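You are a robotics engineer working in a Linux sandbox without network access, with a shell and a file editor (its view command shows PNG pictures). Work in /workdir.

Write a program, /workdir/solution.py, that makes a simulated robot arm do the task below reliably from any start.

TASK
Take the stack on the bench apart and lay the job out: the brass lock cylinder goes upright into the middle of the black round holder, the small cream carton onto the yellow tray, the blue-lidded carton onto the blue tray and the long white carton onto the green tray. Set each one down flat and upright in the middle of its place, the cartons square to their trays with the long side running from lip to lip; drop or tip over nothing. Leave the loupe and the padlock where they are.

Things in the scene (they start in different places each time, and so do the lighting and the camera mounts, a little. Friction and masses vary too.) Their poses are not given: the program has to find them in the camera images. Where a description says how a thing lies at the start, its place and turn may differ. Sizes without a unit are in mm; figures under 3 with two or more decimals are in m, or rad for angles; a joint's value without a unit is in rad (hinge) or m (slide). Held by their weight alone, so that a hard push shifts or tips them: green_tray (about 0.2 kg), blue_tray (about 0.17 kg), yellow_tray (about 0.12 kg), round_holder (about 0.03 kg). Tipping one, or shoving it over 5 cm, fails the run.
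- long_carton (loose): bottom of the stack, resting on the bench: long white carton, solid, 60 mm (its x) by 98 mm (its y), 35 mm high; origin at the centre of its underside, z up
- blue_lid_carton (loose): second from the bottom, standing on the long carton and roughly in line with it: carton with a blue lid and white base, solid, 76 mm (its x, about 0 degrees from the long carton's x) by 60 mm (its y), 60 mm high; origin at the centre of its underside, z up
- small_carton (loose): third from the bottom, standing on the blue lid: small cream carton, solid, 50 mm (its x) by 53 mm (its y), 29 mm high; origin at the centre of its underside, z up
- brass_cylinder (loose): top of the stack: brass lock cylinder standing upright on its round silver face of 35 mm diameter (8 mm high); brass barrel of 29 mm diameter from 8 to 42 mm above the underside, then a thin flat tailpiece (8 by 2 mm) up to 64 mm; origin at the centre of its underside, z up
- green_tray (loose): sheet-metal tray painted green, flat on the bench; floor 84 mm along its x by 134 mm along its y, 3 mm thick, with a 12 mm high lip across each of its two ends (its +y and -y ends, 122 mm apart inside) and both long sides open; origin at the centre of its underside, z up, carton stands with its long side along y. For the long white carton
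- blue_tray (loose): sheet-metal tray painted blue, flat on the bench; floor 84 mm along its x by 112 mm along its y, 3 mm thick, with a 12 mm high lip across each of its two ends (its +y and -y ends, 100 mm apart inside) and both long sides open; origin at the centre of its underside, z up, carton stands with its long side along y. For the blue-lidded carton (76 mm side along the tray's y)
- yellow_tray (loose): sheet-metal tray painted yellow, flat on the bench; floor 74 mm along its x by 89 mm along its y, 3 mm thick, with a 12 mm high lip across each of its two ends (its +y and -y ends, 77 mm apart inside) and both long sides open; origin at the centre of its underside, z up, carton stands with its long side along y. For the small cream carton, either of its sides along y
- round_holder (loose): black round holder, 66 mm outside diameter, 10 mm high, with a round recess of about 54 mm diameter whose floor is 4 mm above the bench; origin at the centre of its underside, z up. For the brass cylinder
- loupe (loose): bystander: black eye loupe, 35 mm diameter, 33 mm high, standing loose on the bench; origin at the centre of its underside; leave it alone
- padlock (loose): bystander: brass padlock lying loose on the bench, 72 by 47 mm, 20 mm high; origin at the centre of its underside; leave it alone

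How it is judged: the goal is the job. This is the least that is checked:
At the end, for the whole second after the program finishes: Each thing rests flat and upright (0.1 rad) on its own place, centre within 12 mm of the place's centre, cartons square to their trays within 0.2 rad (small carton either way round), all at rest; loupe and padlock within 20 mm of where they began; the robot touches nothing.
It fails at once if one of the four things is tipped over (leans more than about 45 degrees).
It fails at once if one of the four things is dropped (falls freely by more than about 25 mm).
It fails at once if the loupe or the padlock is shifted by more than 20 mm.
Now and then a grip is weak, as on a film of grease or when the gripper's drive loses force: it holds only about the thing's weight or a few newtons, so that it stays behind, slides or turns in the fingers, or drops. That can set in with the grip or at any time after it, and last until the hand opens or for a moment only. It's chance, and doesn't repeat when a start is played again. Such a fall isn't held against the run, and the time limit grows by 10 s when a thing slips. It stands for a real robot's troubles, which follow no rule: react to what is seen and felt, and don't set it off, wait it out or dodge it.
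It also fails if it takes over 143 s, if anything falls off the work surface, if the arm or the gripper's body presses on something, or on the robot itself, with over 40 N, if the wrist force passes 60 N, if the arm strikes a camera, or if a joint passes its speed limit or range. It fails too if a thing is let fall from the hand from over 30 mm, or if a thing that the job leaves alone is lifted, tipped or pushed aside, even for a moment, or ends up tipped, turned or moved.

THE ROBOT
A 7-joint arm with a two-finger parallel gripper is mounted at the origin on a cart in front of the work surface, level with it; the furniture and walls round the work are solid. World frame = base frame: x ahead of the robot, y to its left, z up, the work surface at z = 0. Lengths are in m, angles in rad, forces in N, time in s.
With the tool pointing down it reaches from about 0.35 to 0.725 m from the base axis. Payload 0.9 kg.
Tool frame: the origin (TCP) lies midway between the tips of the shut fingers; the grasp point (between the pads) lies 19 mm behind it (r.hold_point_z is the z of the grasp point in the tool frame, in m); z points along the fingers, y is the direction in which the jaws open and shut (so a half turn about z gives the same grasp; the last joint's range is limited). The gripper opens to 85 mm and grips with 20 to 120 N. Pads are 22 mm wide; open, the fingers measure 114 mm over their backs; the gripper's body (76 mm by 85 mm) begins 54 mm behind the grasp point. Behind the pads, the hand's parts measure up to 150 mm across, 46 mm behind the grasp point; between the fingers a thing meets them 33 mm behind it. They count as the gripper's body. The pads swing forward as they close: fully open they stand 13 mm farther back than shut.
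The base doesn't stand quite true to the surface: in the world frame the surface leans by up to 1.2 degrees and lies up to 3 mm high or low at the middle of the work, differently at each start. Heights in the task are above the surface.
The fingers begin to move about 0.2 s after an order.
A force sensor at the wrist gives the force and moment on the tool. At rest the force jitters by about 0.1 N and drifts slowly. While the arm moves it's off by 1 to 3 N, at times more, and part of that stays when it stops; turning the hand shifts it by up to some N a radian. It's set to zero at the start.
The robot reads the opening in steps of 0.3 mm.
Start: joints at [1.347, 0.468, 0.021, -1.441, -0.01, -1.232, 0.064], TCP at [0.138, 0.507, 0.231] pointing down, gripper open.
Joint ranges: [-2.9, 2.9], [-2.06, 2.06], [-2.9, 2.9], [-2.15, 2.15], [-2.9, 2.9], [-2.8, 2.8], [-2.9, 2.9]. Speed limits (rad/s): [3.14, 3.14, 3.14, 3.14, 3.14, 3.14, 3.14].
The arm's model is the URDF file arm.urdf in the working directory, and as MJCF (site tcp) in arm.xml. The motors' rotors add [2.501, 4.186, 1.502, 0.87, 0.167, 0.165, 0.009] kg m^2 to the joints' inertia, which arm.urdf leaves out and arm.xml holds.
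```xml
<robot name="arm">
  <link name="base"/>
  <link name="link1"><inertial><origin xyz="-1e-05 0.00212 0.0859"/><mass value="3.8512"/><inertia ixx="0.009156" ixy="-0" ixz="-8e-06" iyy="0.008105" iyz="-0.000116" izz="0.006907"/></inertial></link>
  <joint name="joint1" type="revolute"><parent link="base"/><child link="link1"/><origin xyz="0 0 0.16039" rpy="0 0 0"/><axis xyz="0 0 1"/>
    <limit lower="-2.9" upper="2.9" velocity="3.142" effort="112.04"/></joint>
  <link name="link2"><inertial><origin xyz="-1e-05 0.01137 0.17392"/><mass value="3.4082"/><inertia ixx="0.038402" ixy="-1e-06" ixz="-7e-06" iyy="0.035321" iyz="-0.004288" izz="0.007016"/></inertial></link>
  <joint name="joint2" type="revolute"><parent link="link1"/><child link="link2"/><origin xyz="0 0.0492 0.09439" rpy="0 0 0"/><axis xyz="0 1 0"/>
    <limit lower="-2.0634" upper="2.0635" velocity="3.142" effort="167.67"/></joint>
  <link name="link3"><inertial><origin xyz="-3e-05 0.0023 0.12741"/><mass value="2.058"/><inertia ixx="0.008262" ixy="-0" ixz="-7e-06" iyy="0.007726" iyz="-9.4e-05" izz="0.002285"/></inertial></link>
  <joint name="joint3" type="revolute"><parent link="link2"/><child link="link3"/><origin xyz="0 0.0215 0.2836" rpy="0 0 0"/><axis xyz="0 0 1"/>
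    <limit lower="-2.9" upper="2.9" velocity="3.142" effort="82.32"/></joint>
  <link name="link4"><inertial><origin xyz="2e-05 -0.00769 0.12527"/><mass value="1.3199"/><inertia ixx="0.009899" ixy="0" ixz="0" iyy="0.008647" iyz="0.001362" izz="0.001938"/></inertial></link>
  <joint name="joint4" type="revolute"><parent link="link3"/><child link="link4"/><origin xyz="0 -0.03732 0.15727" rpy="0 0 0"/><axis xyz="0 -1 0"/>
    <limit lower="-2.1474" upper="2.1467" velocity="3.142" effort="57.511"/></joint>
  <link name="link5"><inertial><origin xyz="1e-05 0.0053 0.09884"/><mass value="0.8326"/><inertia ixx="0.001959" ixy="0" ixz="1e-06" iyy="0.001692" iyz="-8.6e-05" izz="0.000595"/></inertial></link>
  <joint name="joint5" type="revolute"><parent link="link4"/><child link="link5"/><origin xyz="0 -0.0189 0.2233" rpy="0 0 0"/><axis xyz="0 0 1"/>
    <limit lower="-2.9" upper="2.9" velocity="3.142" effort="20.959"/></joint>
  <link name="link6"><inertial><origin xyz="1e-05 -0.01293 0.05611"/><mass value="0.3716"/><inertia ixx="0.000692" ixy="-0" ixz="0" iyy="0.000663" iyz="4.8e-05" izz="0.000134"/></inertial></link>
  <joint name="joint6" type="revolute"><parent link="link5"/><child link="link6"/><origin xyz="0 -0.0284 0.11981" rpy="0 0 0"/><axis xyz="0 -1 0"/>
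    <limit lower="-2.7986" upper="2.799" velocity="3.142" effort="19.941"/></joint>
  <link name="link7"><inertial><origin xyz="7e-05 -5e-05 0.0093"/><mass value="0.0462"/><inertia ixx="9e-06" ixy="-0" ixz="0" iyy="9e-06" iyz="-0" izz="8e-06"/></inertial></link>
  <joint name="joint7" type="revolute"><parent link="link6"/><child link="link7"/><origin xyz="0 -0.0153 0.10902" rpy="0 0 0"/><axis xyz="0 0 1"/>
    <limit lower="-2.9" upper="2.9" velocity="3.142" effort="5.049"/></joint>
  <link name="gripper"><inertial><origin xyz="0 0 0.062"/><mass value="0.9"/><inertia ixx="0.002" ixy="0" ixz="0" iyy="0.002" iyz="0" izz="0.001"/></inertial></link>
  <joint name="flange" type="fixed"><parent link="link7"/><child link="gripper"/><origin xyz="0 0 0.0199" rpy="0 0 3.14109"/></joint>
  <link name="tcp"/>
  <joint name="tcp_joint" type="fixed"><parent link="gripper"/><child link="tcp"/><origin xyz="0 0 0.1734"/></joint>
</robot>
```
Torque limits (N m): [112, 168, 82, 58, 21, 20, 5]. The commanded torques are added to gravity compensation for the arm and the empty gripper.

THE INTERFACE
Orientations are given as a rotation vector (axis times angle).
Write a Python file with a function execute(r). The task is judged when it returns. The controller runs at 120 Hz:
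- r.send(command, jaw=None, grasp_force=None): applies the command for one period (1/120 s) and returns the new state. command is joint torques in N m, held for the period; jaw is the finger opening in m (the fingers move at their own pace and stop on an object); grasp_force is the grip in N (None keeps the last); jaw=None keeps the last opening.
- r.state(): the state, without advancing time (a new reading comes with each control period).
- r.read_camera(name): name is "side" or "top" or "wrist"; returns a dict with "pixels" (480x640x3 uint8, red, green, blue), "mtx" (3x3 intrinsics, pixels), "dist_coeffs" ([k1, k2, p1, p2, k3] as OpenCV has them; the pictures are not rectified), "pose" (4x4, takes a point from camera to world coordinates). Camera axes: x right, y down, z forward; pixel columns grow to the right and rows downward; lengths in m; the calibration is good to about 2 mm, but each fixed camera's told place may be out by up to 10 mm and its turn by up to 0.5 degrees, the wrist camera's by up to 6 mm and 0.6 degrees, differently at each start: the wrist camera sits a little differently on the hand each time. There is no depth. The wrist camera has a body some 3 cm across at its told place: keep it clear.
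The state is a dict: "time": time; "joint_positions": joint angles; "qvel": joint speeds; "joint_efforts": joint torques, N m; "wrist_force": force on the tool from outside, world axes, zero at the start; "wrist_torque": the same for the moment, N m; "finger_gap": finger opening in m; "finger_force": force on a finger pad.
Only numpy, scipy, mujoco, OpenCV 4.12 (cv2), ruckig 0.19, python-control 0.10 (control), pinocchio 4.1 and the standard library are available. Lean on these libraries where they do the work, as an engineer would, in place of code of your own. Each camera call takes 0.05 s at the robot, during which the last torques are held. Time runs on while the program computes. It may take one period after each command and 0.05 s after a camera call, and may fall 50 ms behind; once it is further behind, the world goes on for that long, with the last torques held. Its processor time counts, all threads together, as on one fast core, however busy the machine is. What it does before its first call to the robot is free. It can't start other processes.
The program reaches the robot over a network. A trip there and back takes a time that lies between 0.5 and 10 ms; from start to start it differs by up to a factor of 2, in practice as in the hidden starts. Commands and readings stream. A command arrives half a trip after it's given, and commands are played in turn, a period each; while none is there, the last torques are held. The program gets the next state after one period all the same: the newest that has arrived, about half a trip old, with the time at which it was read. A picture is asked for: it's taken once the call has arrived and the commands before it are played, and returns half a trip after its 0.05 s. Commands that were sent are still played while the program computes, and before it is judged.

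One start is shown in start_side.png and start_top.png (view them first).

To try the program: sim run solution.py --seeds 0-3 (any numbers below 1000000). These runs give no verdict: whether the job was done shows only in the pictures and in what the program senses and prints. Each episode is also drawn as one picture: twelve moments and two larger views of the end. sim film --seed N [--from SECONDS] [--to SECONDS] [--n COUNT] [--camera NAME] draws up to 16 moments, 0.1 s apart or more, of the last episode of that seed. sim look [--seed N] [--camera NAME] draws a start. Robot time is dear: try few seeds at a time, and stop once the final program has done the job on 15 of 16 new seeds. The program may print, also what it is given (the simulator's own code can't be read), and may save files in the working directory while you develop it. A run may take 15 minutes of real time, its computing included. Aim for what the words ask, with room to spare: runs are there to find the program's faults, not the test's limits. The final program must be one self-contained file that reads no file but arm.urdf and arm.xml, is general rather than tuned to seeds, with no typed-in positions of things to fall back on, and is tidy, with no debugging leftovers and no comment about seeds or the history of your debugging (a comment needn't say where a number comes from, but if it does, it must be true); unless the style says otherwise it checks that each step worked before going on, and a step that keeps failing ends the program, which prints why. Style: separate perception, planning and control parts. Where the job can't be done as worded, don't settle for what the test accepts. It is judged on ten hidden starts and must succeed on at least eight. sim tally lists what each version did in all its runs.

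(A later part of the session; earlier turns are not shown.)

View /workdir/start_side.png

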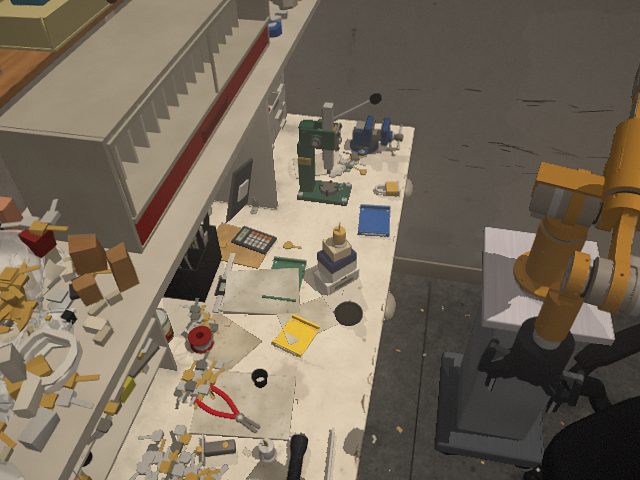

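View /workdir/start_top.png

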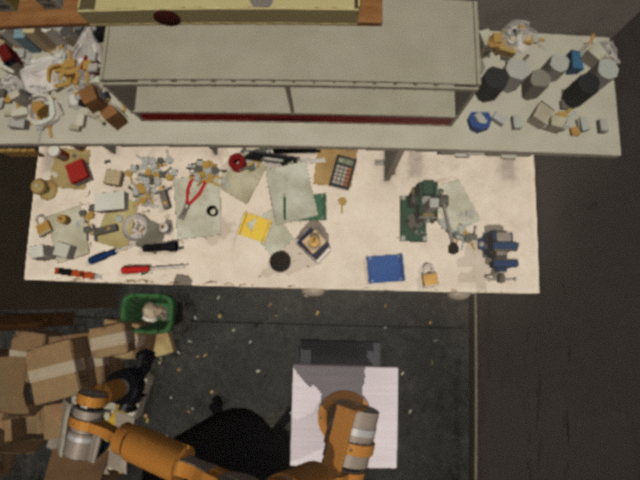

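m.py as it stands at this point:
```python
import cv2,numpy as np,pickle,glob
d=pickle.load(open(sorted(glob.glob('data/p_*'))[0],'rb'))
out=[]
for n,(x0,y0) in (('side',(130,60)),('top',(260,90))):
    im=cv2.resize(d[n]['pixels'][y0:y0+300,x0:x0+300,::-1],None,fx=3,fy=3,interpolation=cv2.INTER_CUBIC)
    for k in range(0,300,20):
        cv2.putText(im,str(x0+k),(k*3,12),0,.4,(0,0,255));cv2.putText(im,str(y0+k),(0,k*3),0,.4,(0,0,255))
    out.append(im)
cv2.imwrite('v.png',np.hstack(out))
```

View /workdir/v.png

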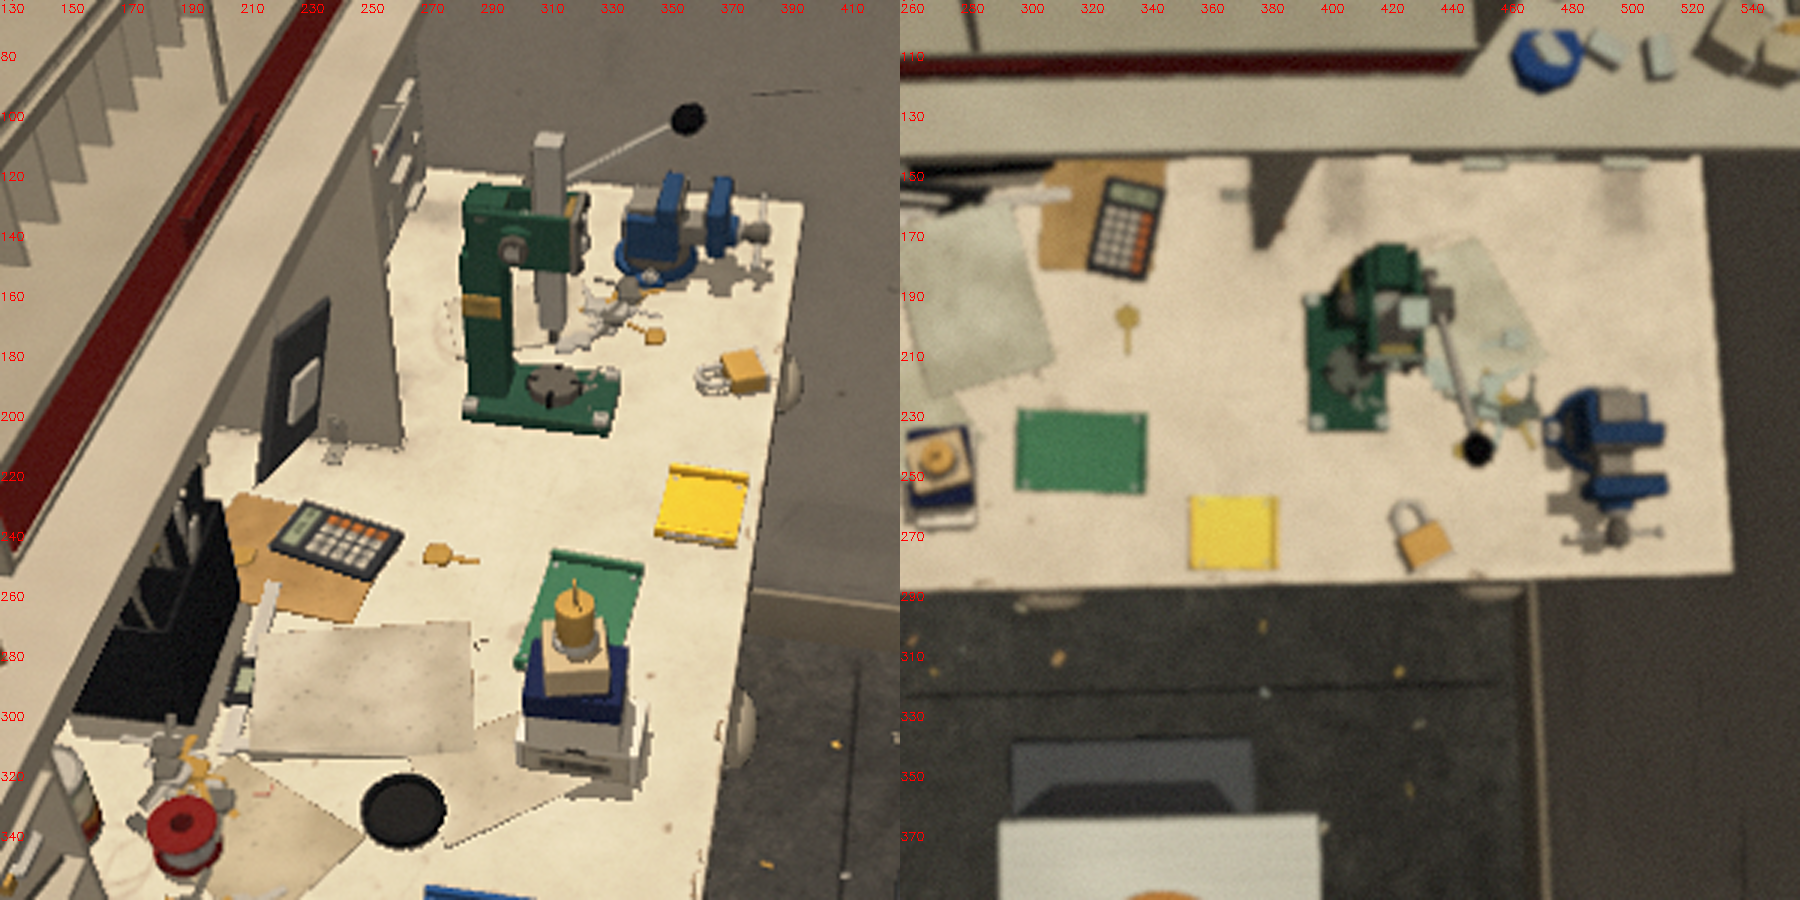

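```bash
cd /workdir; cat > m.py <<'E'
import cv2,numpy as np,pickle,glob,mujoco
np.set_printoptions(precision=4,suppress=True)
d=pickle.load(open(sorted(glob.glob('data/p_*'))[0],'rb'))
def ray(n,u):
    c=d[n]; v=cv2.undistortPoints(np.array([[u]],float),c['mtx'],c['dist_coeffs']).ravel()
    return c['pose'][:3,3],c['pose'][:3,:3]@np.r_[v,1]
S=lambda x,y:ray('side',(130+x/3-.33,60+y/3-.33)); T=lambda x,y:ray('top',(260+(x-900)/3-.33,90+y/3-.33))
def tri(a,b):
    t=np.linalg.lstsq(np.c_[a[1],-b[1]],b[0]-a[0],rcond=None)[0]; return a[0]+t[0]*a[1],b[0]+t[1]*b[1]
print('ball',tri(S(688,118),T(1477,449)));print('ram',tri(S(550,140),T(1414,312)))
print('head',tri(S(575,218),T(1370,362)))
print('cyl',tri(S(575,603),T(937,458)))
o,a=T(950,153);_,b=T(1700,150);n=np.cross(a,b)
for p in ((415,10),(250,335),(60,700)):
    c,v=S(*p); print('shelf',c+v*((o-c)@n)/(v@n))
m=mujoco.MjModel.from_xml_path('arm.xml');D=mujoco.MjData(m);D.qpos[:]=d['s']['joint_positions'];mujoco.mj_forward(m,D)
Tt=np.eye(4);Tt[:3,:3]=D.site_xmat[0].reshape(3,3);Tt[:3,3]=D.site_xpos[0];print(Tt,np.linalg.inv(Tt)@d['wrist']['pose'],D.xpos,D.qfrc_bias,sep='\n')
E
python m.py
```

```text
ball (array([ 0.4792, -0.2295,  0.3171]), array([ 0.4761, -0.2296,  0.3168]))
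ram (array([ 0.5902, -0.1864,  0.308 ]), array([ 0.5887, -0.1865,  0.3077]))
head (array([ 0.5636, -0.1613,  0.2499]), array([ 0.5579, -0.1617,  0.2491]))
cyl (array([0.4958, 0.2117, 0.1777]), array([0.4901, 0.2114, 0.1772]))
shelf [ 0.6729 -0.086   0.4686]
shelf [0.6854 0.2714 0.4383]
shelf [0.6889 0.5536 0.4343]
[[ 0.2626  0.9649 -0.0005  0.1377]
 [ 0.9649 -0.2626 -0.0014  0.5062]
 [-0.0015 -0.0001 -1.      0.2307]
 [ 0.      0.      0.      1.    ]]
[[-0.0006 -0.946  -0.3243  0.0821]
 [ 1.     -0.0004 -0.001  -0.0128]
 [ 0.0008 -0.3243  0.946  -0.1431]
 [ 0.      0.      0.      1.    ]]
[[ 0.      0.      0.    ]
 [ 0.      0.      0.1604]
 [-0.048   0.0109  0.2548]
 [-0.0405  0.1407  0.5078]
 [ 0.0117  0.2024  0.6477]
 [ 0.0724  0.4048  0.573 ]
 [ 0.1229  0.5097  0.533 ]
 [ 0.1378  0.5065  0.424 ]
 [ 0.1378  0.5065  0.4041]]
[  0.     -21.3915  -0.93     8.1888  -0.4833  -0.0029   0.    ]
```

```bash
cd /workdir; cat > probe2.py <<'E'
import numpy as np, pickle, time, mujoco, threading
from ruckig import Ruckig, InputParameter, Trajectory
from scipy.spatial.transform import Rotation as Rot
DT=1/120
m=mujoco.MjModel.from_xml_path('arm.xml'); m.opt.gravity[:]=0; D=mujoco.MjData(m)
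def fk(q):
    D.qpos[:]=q; mujoco.mj_kinematics(m,D); mujoco.mj_comPos(m,D); J=np.zeros((6,7)); mujoco.mj_jacSite(m,D,J[:3],J[3:],0)
    return D.site_xpos[0].copy(),D.site_xmat[0].reshape(3,3).copy(),J
def down(a): c,s=np.cos(a),np.sin(a); return np.array([[c,s,0],[s,-c,0],[0,0,-1]])
def ik(x,q):
    for i in range(2):
        p,R,J=fk(q); E=down(x[3])@R.T; e=np.r_[x[:3]-p,.5*(E[2,1]-E[1,2]),.5*(E[0,2]-E[2,0]),.5*(E[1,0]-E[0,1])]
        J[:,2]=0; q=q+J.T@np.linalg.solve(J@J.T+1e-8*np.eye(6),e)
    return q
def execute(r):
    S=dict(s=r.state()); log=[]; pics=[]
    q0=S['s']['joint_positions']; p,R,_=fk(q0); S['x']=np.r_[p,np.arctan2(R[1,0],R[0,0])]; S['q']=ik(S['x'],q0); S['v']=np.zeros(7); S['i']=np.zeros(7)
    M=np.zeros((7,7)); w=np.array([22,22,22,22,25,25,35.])
    def tick(x):
        q=ik(x,S['q']); v=(q-S['q'])/DT; a=(v-S['v'])/DT; s=S['s']
        e=S['q']-s['joint_positions']; ev=S['v']-s['qvel']
        S['i']+=e*DT*w/5
        D.qpos[:]=q;D.qvel[:]=v;D.qacc[:]=a+w*w*(e+S['i'])+1.6*w*ev; mujoco.mj_inverse(m,D); tau=D.qfrc_inverse.copy()
        D.qacc[:]=a; mujoco.mj_inverse(m,D)
        S['s']=r.send(tau,jaw=S.get('jaw')); log.append(dict(s,qd=S['q'],vd=S['v'],tau=tau,ff=D.qfrc_inverse.copy())); S.update(q=q,v=v,x=x)
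    def move(x,sp=1):
        i=InputParameter(4); i.current_position=list(S['x']); i.target_position=list(x); i.max_velocity=[.4*sp]*3+[1.8]; i.max_acceleration=[1.]*3+[5]; i.max_jerk=[6.]*3+[30]
        t=Trajectory(4); Ruckig(4).calculate(i,t)
        for k in np.arange(DT,t.duration+DT,DT): tick(np.array(t.at_time(min(k,t.duration))[0]))
    def hold(T):
        for k in range(int(T/DT)): tick(S['x'])
    def pic(n):
        c=r.read_camera(n); tick(S['x']); c['name']=n; c['q']=S['s']['joint_positions']; c['gap']=S['s']['finger_gap']; pics.append(c)
    pic('top');pic('side');pic('wrist')
    for x in ([.45,.42,.25,1.57],[.5,.15,.25,1.57],[.45,.0,.25,2.4],[.45,.15,.25,0],[.5,.05,.25,-1.57],[.5,.32,.25,-1.57]):
        move(x);hold(.4);pic('wrist')
    for j in (.06,.03,0.):
        S['jaw']=j;hold(.9);pic('wrist')
    t0=time.process_time(); T0=S['s']['time']
    th=threading.Thread(target=lambda:[np.linalg.inv(np.eye(50)) for k in range(10000)]);th.start();n=0
    while th.is_alive():
        t=time.process_time()
        while th.is_alive() and time.process_time()-t<.005: th.join(.001)
        tick(S['x']);n+=1
    print(time.process_time()-t0,S['s']['time']-T0,n*DT)
    pickle.dump((log,pics),open('/workdir/data/q_%d.pkl'%time.time_ns(),'wb'))
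E
time sim run probe2.py --seeds 0
cat > m.py <<'E'
import cv2,numpy as np,pickle,glob
import matplotlib.pyplot as plt
log,pics=pickle.load(open(sorted(glob.glob('data/q_*'))[-1],'rb'))
g=lambda k:np.array([l[k] for l in log]);t=g('time')
f,a=plt.subplots(4,3,figsize=(20,13));a=a.ravel()
for j in range(7):a[j].plot(g('qvel')[:,j],(g('tau')-g('ff'))[:,j],'.-',ms=2,lw=.3)
a[7].plot(t,g('qd')-g('joint_positions'));a[7].legend(range(1,8));a[8].plot(t,g('wrist_force'));a[9].plot(t,g('finger_gap'));a[10].plot(np.diff(t));a[11].plot(t,g('wrist_torque'))
plt.tight_layout();plt.savefig('v.png',dpi=90)
ims=[p['pixels'][...,::-1] for p in pics[3:]]
cv2.imwrite('v2.png',np.vstack([np.hstack(ims[i:i+3]) for i in range(0,9,3)]))
E
python m.py
```

View /workdir/v.png

View /workdir/v2.png

```text
seed 0: ran (15.92 s, 0.38 s of it while the program computed)
  peaks (forces smoothed over 0.04 s; joint_speed as a share of its limit): {'wrist_N': 1.18, 'joint_speed': 0.68}
  printed:
    0.6776212239999999 0.625 0.325
seed 0 drawn, picture: /workdir/pics/film_3_0.png
1 run

real	0m19.506s
user	0m0.026s
sys	0m0.004s
```

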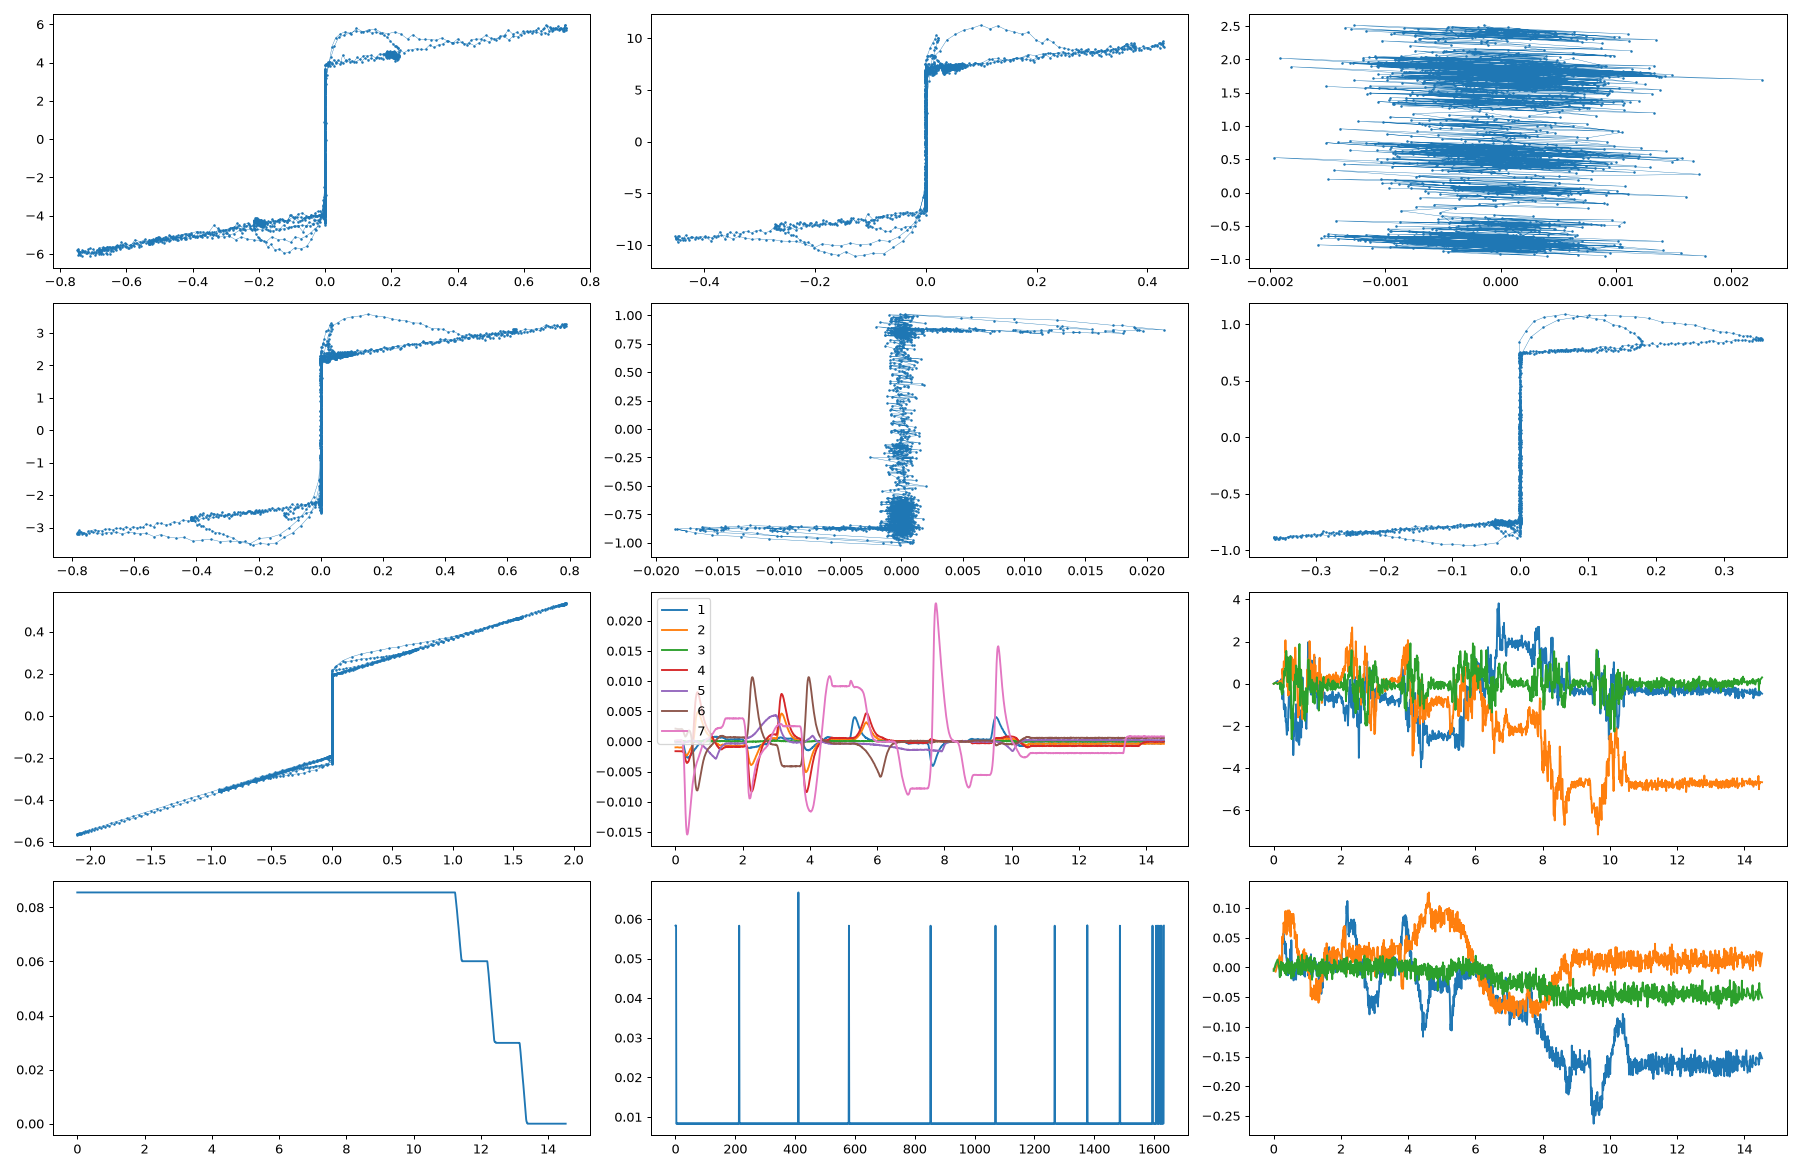

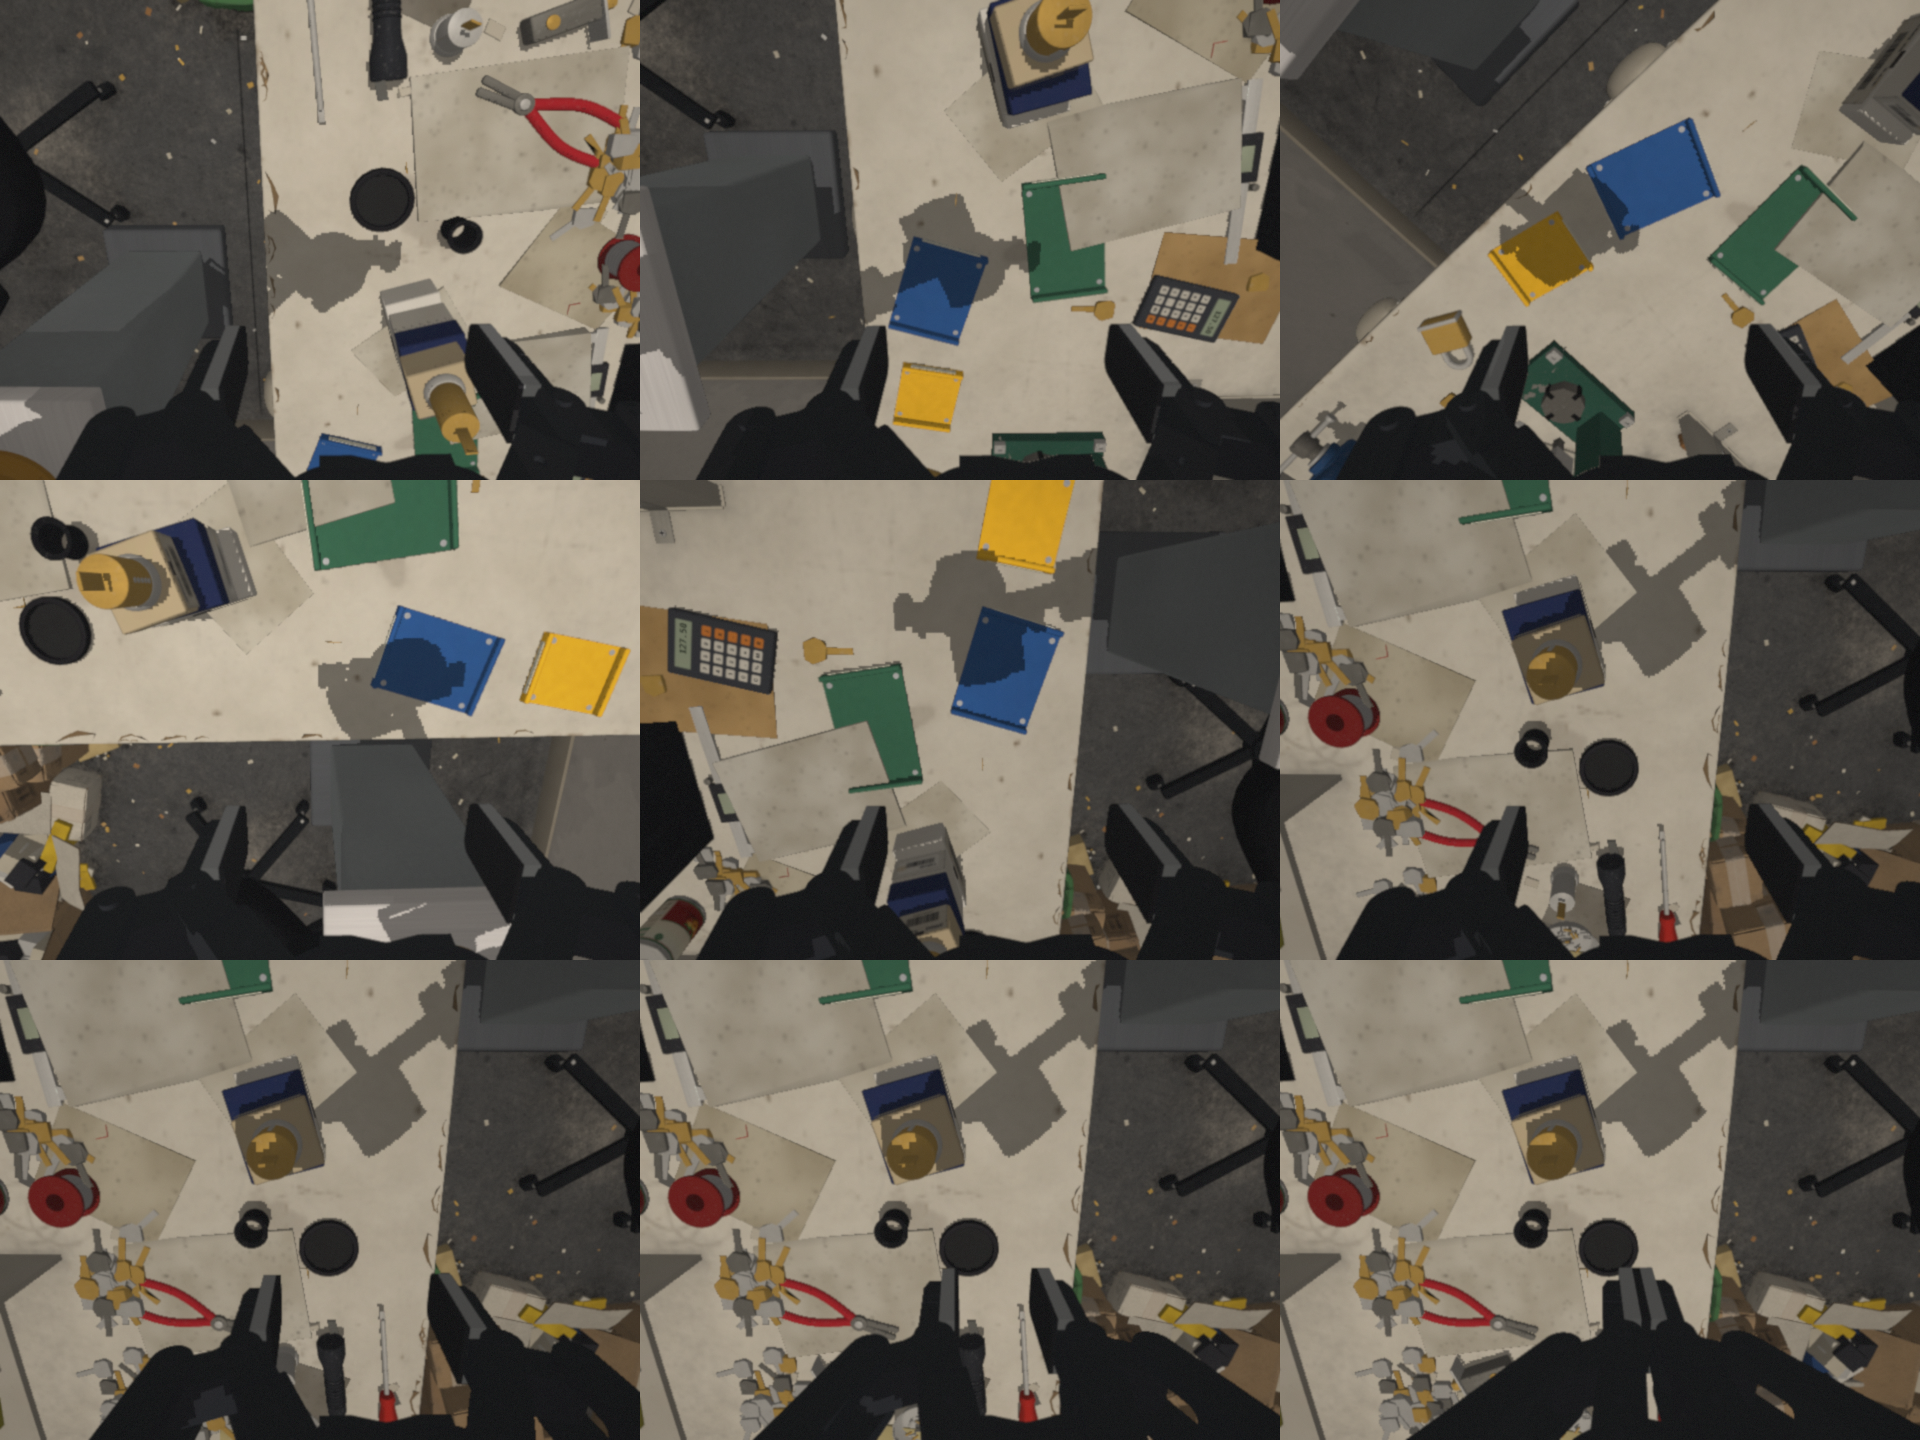

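```bash
cd /workdir; mkdir -p src; cat > src/a_head.py <<'E'
"""Take a stack of four things apart and set each one down on its own place.

The file has five parts: the models of the things, perception (pictures to poses),
planning (poses to grasps and paths), control (paths to torques) and the job that ties them together.
Lengths are in m and angles in rad. After the survey everything is in the bench frame,
which is the world frame moved so that the measured bench surface is z = 0.
"""
import itertools
from dataclasses import dataclass

import cv2
import mujoco
import numpy as np
from ruckig import InputParameter, Ruckig, Synchronization, Trajectory
from scipy.optimize import least_squares
from scipy.spatial.transform import Rotation

cv2.setNumThreads(1)


class JobError(Exception):
    """A step has failed and cannot be put right."""


def transform(position=(0, 0, 0), rotvec=(0, 0, 0)):
    pose = np.eye(4)
    pose[:3, :3] = cv2.Rodrigues(np.array(rotvec, float))[0]
    pose[:3, 3] = position
    return pose


def upright(x, y, z, yaw):
    return transform((x, y, z), (0, 0, yaw))


def apply(pose, points):
    return points @ pose[:3, :3].T + pose[:3, 3]


def yaw_of(pose):
    return np.arctan2(pose[1, 0], pose[0, 0])


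def lean_of(pose):
    return np.arccos(np.clip(pose[2, 2], -1, 1))


def wrap(angle, period=2 * np.pi):
    return (angle + period / 2) % period - period / 2


def tool_pose(waypoint):
    """Pose of the tool at a waypoint (x, y, z, yaw, pitch); pitch 0 points straight down."""
    return upright(*waypoint[:4]) @ np.diag([1., -1, -1, 1]) @ transform(rotvec=(0, -waypoint[4], 0))


E
cat > src/e_control.py <<'E'
# ---------------------------------------------------------------- control

class Kinematics:
    """The arm's model."""

    def __init__(self):
        self.model = mujoco.MjModel.from_xml_path("arm.xml")
        self.model.opt.gravity[:] = 0          # the robot compensates gravity itself
        self.data = mujoco.MjData(self.model)

    def forward(self, q):
        """Tool pose in the world frame, and its Jacobian."""
        self.data.qpos[:] = q
        mujoco.mj_kinematics(self.model, self.data)
        mujoco.mj_comPos(self.model, self.data)
        jacobian = np.zeros((6, 7))
        mujoco.mj_jacSite(self.model, self.data, jacobian[:3], jacobian[3:], 0)
        pose = np.eye(4)
        pose[:3, :3] = self.data.site_xmat[0].reshape(3, 3)
        pose[:3, 3] = self.data.site_xpos[0]
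        return pose, jacobian

    def inverse(self, target, q, steps=2):
        """Newton steps from q towards a world pose; joint 3 is kept still, so the elbow stays up."""
        for _ in range(steps):
            pose, jacobian = self.forward(q)
            jacobian[:, 2] = 0
            turn = Rotation.from_matrix(target[:3, :3] @ pose[:3, :3].T).as_rotvec()
            error = np.r_[target[:3, 3] - pose[:3, 3], turn]
            step = jacobian.T @ np.linalg.solve(jacobian @ jacobian.T + 1e-6 * np.eye(6), error)
            q = q + step / max(1, np.abs(step).max() / 0.4)
        return q

    def torque(self, q, speed, acceleration):
        self.data.qpos[:], self.data.qvel[:], self.data.qacc[:] = q, speed, acceleration
        mujoco.mj_inverse(self.model, self.data)
        return self.data.qfrc_inverse.copy()


class Arm:
    """Computed-torque control along straight tool paths, guarded moves and the gripper."""

    PERIOD = 1 / 120
    BANDWIDTH = np.array([22, 22, 22, 22, 26, 26, 38.])
    DRY_FRICTION = 0.85 * np.array([3.9, 6.8, 3.0, 2.2, 0.87, 0.75, 0.19])
    VISCOUS_FRICTION = np.array([2.7, 6.0, 2.0, 1.3, 0.4, 0.4, 0.17])

    def __init__(self, robot, kinematics):
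        self.robot, self.kinematics = robot, kinematics
        self.state = robot.state()
        self.bench = np.eye(4)                 # the frame of the waypoints, in the world
        pose = self.pose()
        self.waypoint = np.r_[pose[:3, 3], yaw_of(pose), 0]
        self.q = kinematics.inverse(tool_pose(self.waypoint), self.state["joint_positions"])
        self.speed = np.zeros(7)
        self.integral = np.zeros(7)
        self.jaw, self.grip_force = None, None

    @property
    def time(self):
        return self.state["time"]

    @property
    def gap(self):
        return self.state["finger_gap"]

    def pose(self):
        """Measured pose of the tool."""
        return np.linalg.inv(self.bench) @ self.kinematics.forward(self.state["joint_positions"])[0]

    def _send(self, torque):
        self.state = self.robot.send(torque, jaw=self.jaw, grasp_force=self.grip_force)

    def _track(self, waypoint):
        q = self.kinematics.inverse(self.bench @ tool_pose(waypoint), self.q)
        speed = (q - self.q) / self.PERIOD
        error = self.q - self.state["joint_positions"]
        self.integral = np.clip(self.integral + 3 * error * self.PERIOD, -0.01, 0.01)
        acceleration = ((speed - self.speed) / self.PERIOD + self.BANDWIDTH ** 2 * (error + self.integral)
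                        + 1.6 * self.BANDWIDTH * (self.speed - self.state["qvel"]))
        friction = self.DRY_FRICTION * np.tanh((speed + 5 * error) / 0.006) + self.VISCOUS_FRICTION * speed
        self.waypoint, self.q, self.speed = np.array(waypoint), q, speed
        self._send(self.kinematics.torque(q, speed, acceleration) + friction)

    def hold(self, seconds):
        """Stand still; returns the mean upward force on the tool."""
        forces = []
        for _ in range(round(seconds / self.PERIOD)):
            self._track(self.waypoint)
            forces.append(self.state["wrist_force"][2])
        return np.mean(forces)

    def adopt_frame(self, bench):
        """Ease over to the same waypoint in the bench frame."""
        turn = Rotation.from_matrix(bench[:3, :3]).as_rotvec()
        for share in (1 - np.cos(np.linspace(0, np.pi, 40))) / 2:
            self.bench = transform(share * bench[:3, 3], share * turn)
            self._track(self.waypoint)

    def _profile(self, start, goal, speed):
        """Jerk-limited straight line, as one step per period."""
        request, trajectory = InputParameter(5), Trajectory(5)
        request.current_position, request.target_position = list(start), list(goal)
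        request.max_velocity = [speed] * 3 + [1.7, 0.8]
        request.max_acceleration = [1.0] * 3 + [5, 3]
        request.max_jerk = [7.0] * 3 + [35, 20]
        request.synchronization = Synchronization.Phase
        Ruckig(5).calculate(request, trajectory)
        times = np.linspace(0, trajectory.duration, int(trajectory.duration / self.PERIOD) + 2)
        return np.diff([trajectory.at_time(t)[0] for t in times], axis=0)

    def move(self, path, speed=0.35, stop=None):
        """Follow waypoints, slightly rounding the corners. Brakes and returns False if stop() fires."""
        steps = np.zeros((0, 5))
        for start, goal in zip([self.waypoint] + list(path), path):
            if np.abs(np.subtract(goal, start)).max() > 1e-6:
                leg = self._profile(start, goal, speed)
                overlap = min(24, len(steps) // 3, len(leg) // 3)
                steps[len(steps) - overlap:] += leg[:overlap]
                steps = np.vstack([steps, leg[overlap:]])
        for step in steps:
            self._track(self.waypoint + step)
            if stop is not None and stop():
                periods = np.max(np.abs(step) / [2.5, 2.5, 2.5, 12, 8]) / self.PERIOD ** 2
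                for share in np.linspace(1, 0, int(periods) + 2)[1:]:
                    self._track(self.waypoint + share * step)
                return False
        return True

    def picture(self, camera="wrist"):
        """Settle and take a picture. The joints' friction then holds the arm while the program computes."""
        self.hold(0.1)
        for _ in range(60):
            if np.abs(self.state["qvel"]).max() < 0.005:
                break
            self._track(self.waypoint)
        self._send(np.zeros(7))
        return self.robot.read_camera(camera)


E
cat > src/probe_tail.py <<'E'
import pickle,time
SURVEY=[(0.45,0.42,0.29,1.57,-0.26),(0.50,0.30,0.29,1.57,0.26),(0.48,0.05,0.29,1.57,0),(0.45,0.12,0.29,0,-0.2),(0.48,0.05,0.29,-1.57,-0.1),(0.50,0.28,0.29,-1.57,0.2)]
def execute(r):
    arm=Arm(r,Kinematics()); pics=[]; log=[]
    o=arm._send
    def snd(t):
        o(t); log.append(dict(arm.state,qd=arm.q,tau=t))
    arm._send=snd
    def pic(n):
        c=arm.picture(n); c['name']=n; c['tool']=arm.pose(); c['gap']=arm.gap; pics.append(c)
    pic('top');pic('side')
    for w in SURVEY: arm.move([w]); pic('wrist')
    pickle.dump((log,pics),open('/workdir/data/s_%d.pkl'%time.time_ns(),'wb'))
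E
cat src/a_head.py src/e_control.py src/probe_tail.py > probe3.py; time sim run probe3.py --seeds 4-9
cat > m.py <<'E'
import cv2,numpy as np,pickle,glob
import matplotlib.pyplot as plt
np.set_printoptions(precision=4,suppress=True)
f,a=plt.subplots(6,2,figsize=(18,12));rows=[]
for k,fn in enumerate(sorted(glob.glob('data/s_*'))):
    log,pics=pickle.load(open(fn,'rb'))
    g=lambda k:np.array([l[k] for l in log]);t=g('time')
    a[k,0].plot(t,g('qd')-g('joint_positions'));a[k,1].plot(t,g('tau'))
    rows.append(np.hstack([cv2.resize(p['pixels'][...,::-1],None,fx=.5,fy=.5,interpolation=cv2.INTER_AREA) for p in pics[2:]]))
    if k<2:
      for p in pics[2:]: X=np.linalg.inv(p['tool'])@p['pose'];print(X[:3,3],cv2.Rodrigues(X[:3,:3])[0].ravel())
plt.tight_layout();plt.savefig('v.png',dpi=90)
cv2.imwrite('v2.png',np.vstack(rows))
E
python m.py
```

View /workdir/v.png

View /workdir/v2.png

```text
seed 4: ran (10.22 s)
  peaks (forces smoothed over 0.04 s; joint_speed as a share of its limit): {'wrist_N': 1.07, 'joint_speed': 0.66}
seed 5: ran (10.22 s)
  peaks (forces smoothed over 0.04 s; joint_speed as a share of its limit): {'wrist_N': 1.08, 'joint_speed': 0.66}
seed 6: ran (10.25 s)
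  peaks (forces smoothed over 0.04 s; joint_speed as a share of its limit): {'wrist_N': 1.08, 'joint_speed': 0.66}
seed 7: ran (10.23 s)
  peaks (forces smoothed over 0.04 s; joint_speed as a share of its limit): {'wrist_N': 1.08, 'joint_speed': 0.66}
seed 8: ran (10.25 s)
  peaks (forces smoothed over 0.04 s; joint_speed as a share of its limit): {'wrist_N': 1.08, 'joint_speed': 0.66}
seed 9: ran (10.27 s)
  peaks (forces smoothed over 0.04 s; joint_speed as a share of its limit): {'wrist_N': 1.08, 'joint_speed': 0.66}
seed 4 drawn, picture: /workdir/pics/film_9_4.png
seed 5 drawn, picture: /workdir/pics/film_9_5.png
seed 6 drawn, picture: /workdir/pics/film_9_6.png
seed 7 drawn, picture: /workdir/pics/film_9_7.png
seed 8 drawn, picture: /workdir/pics/film_9_8.png
seed 9 drawn, picture: /workdir/pics/film_9_9.png
6 run
[ 0.0821 -0.0128 -0.1431] [-0.2585 -0.2598  1.5557]
[ 0.082  -0.0128 -0.1431] [-0.2584 -0.2599  1.5557]
[ 0.0821 -0.0128 -0.1431] [-0.2584 -0.2599  1.5557]
[ 0.0821 -0.0128 -0.1431] [-0.2585 -0.2599  1.5557]
[ 0.0821 -0.0128 -0.1431] [-0.2585 -0.2599  1.5557]
[ 0.0821 -0.0128 -0.1431] [-0.2585 -0.2599  1.5557]
[ 0.0821 -0.0128 -0.1431] [-0.2585 -0.2599  1.5557]
[ 0.0821 -0.0128 -0.1431] [-0.2584 -0.2599  1.5557]
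[ 0.0821 -0.0128 -0.1431] [-0.2585 -0.2599  1.5557]
[ 0.0821 -0.0128 -0.1431] [-0.2585 -0.2598  1.5557]
[ 0.0821 -0.0128 -0.1431] [-0.2585 -0.2599  1.5557]
[ 0.082  -0.0128 -0.1431] [-0.2584 -0.26    1.5557]

real	0m45.964s
user	0m0.025s
sys	0m0.015s
```

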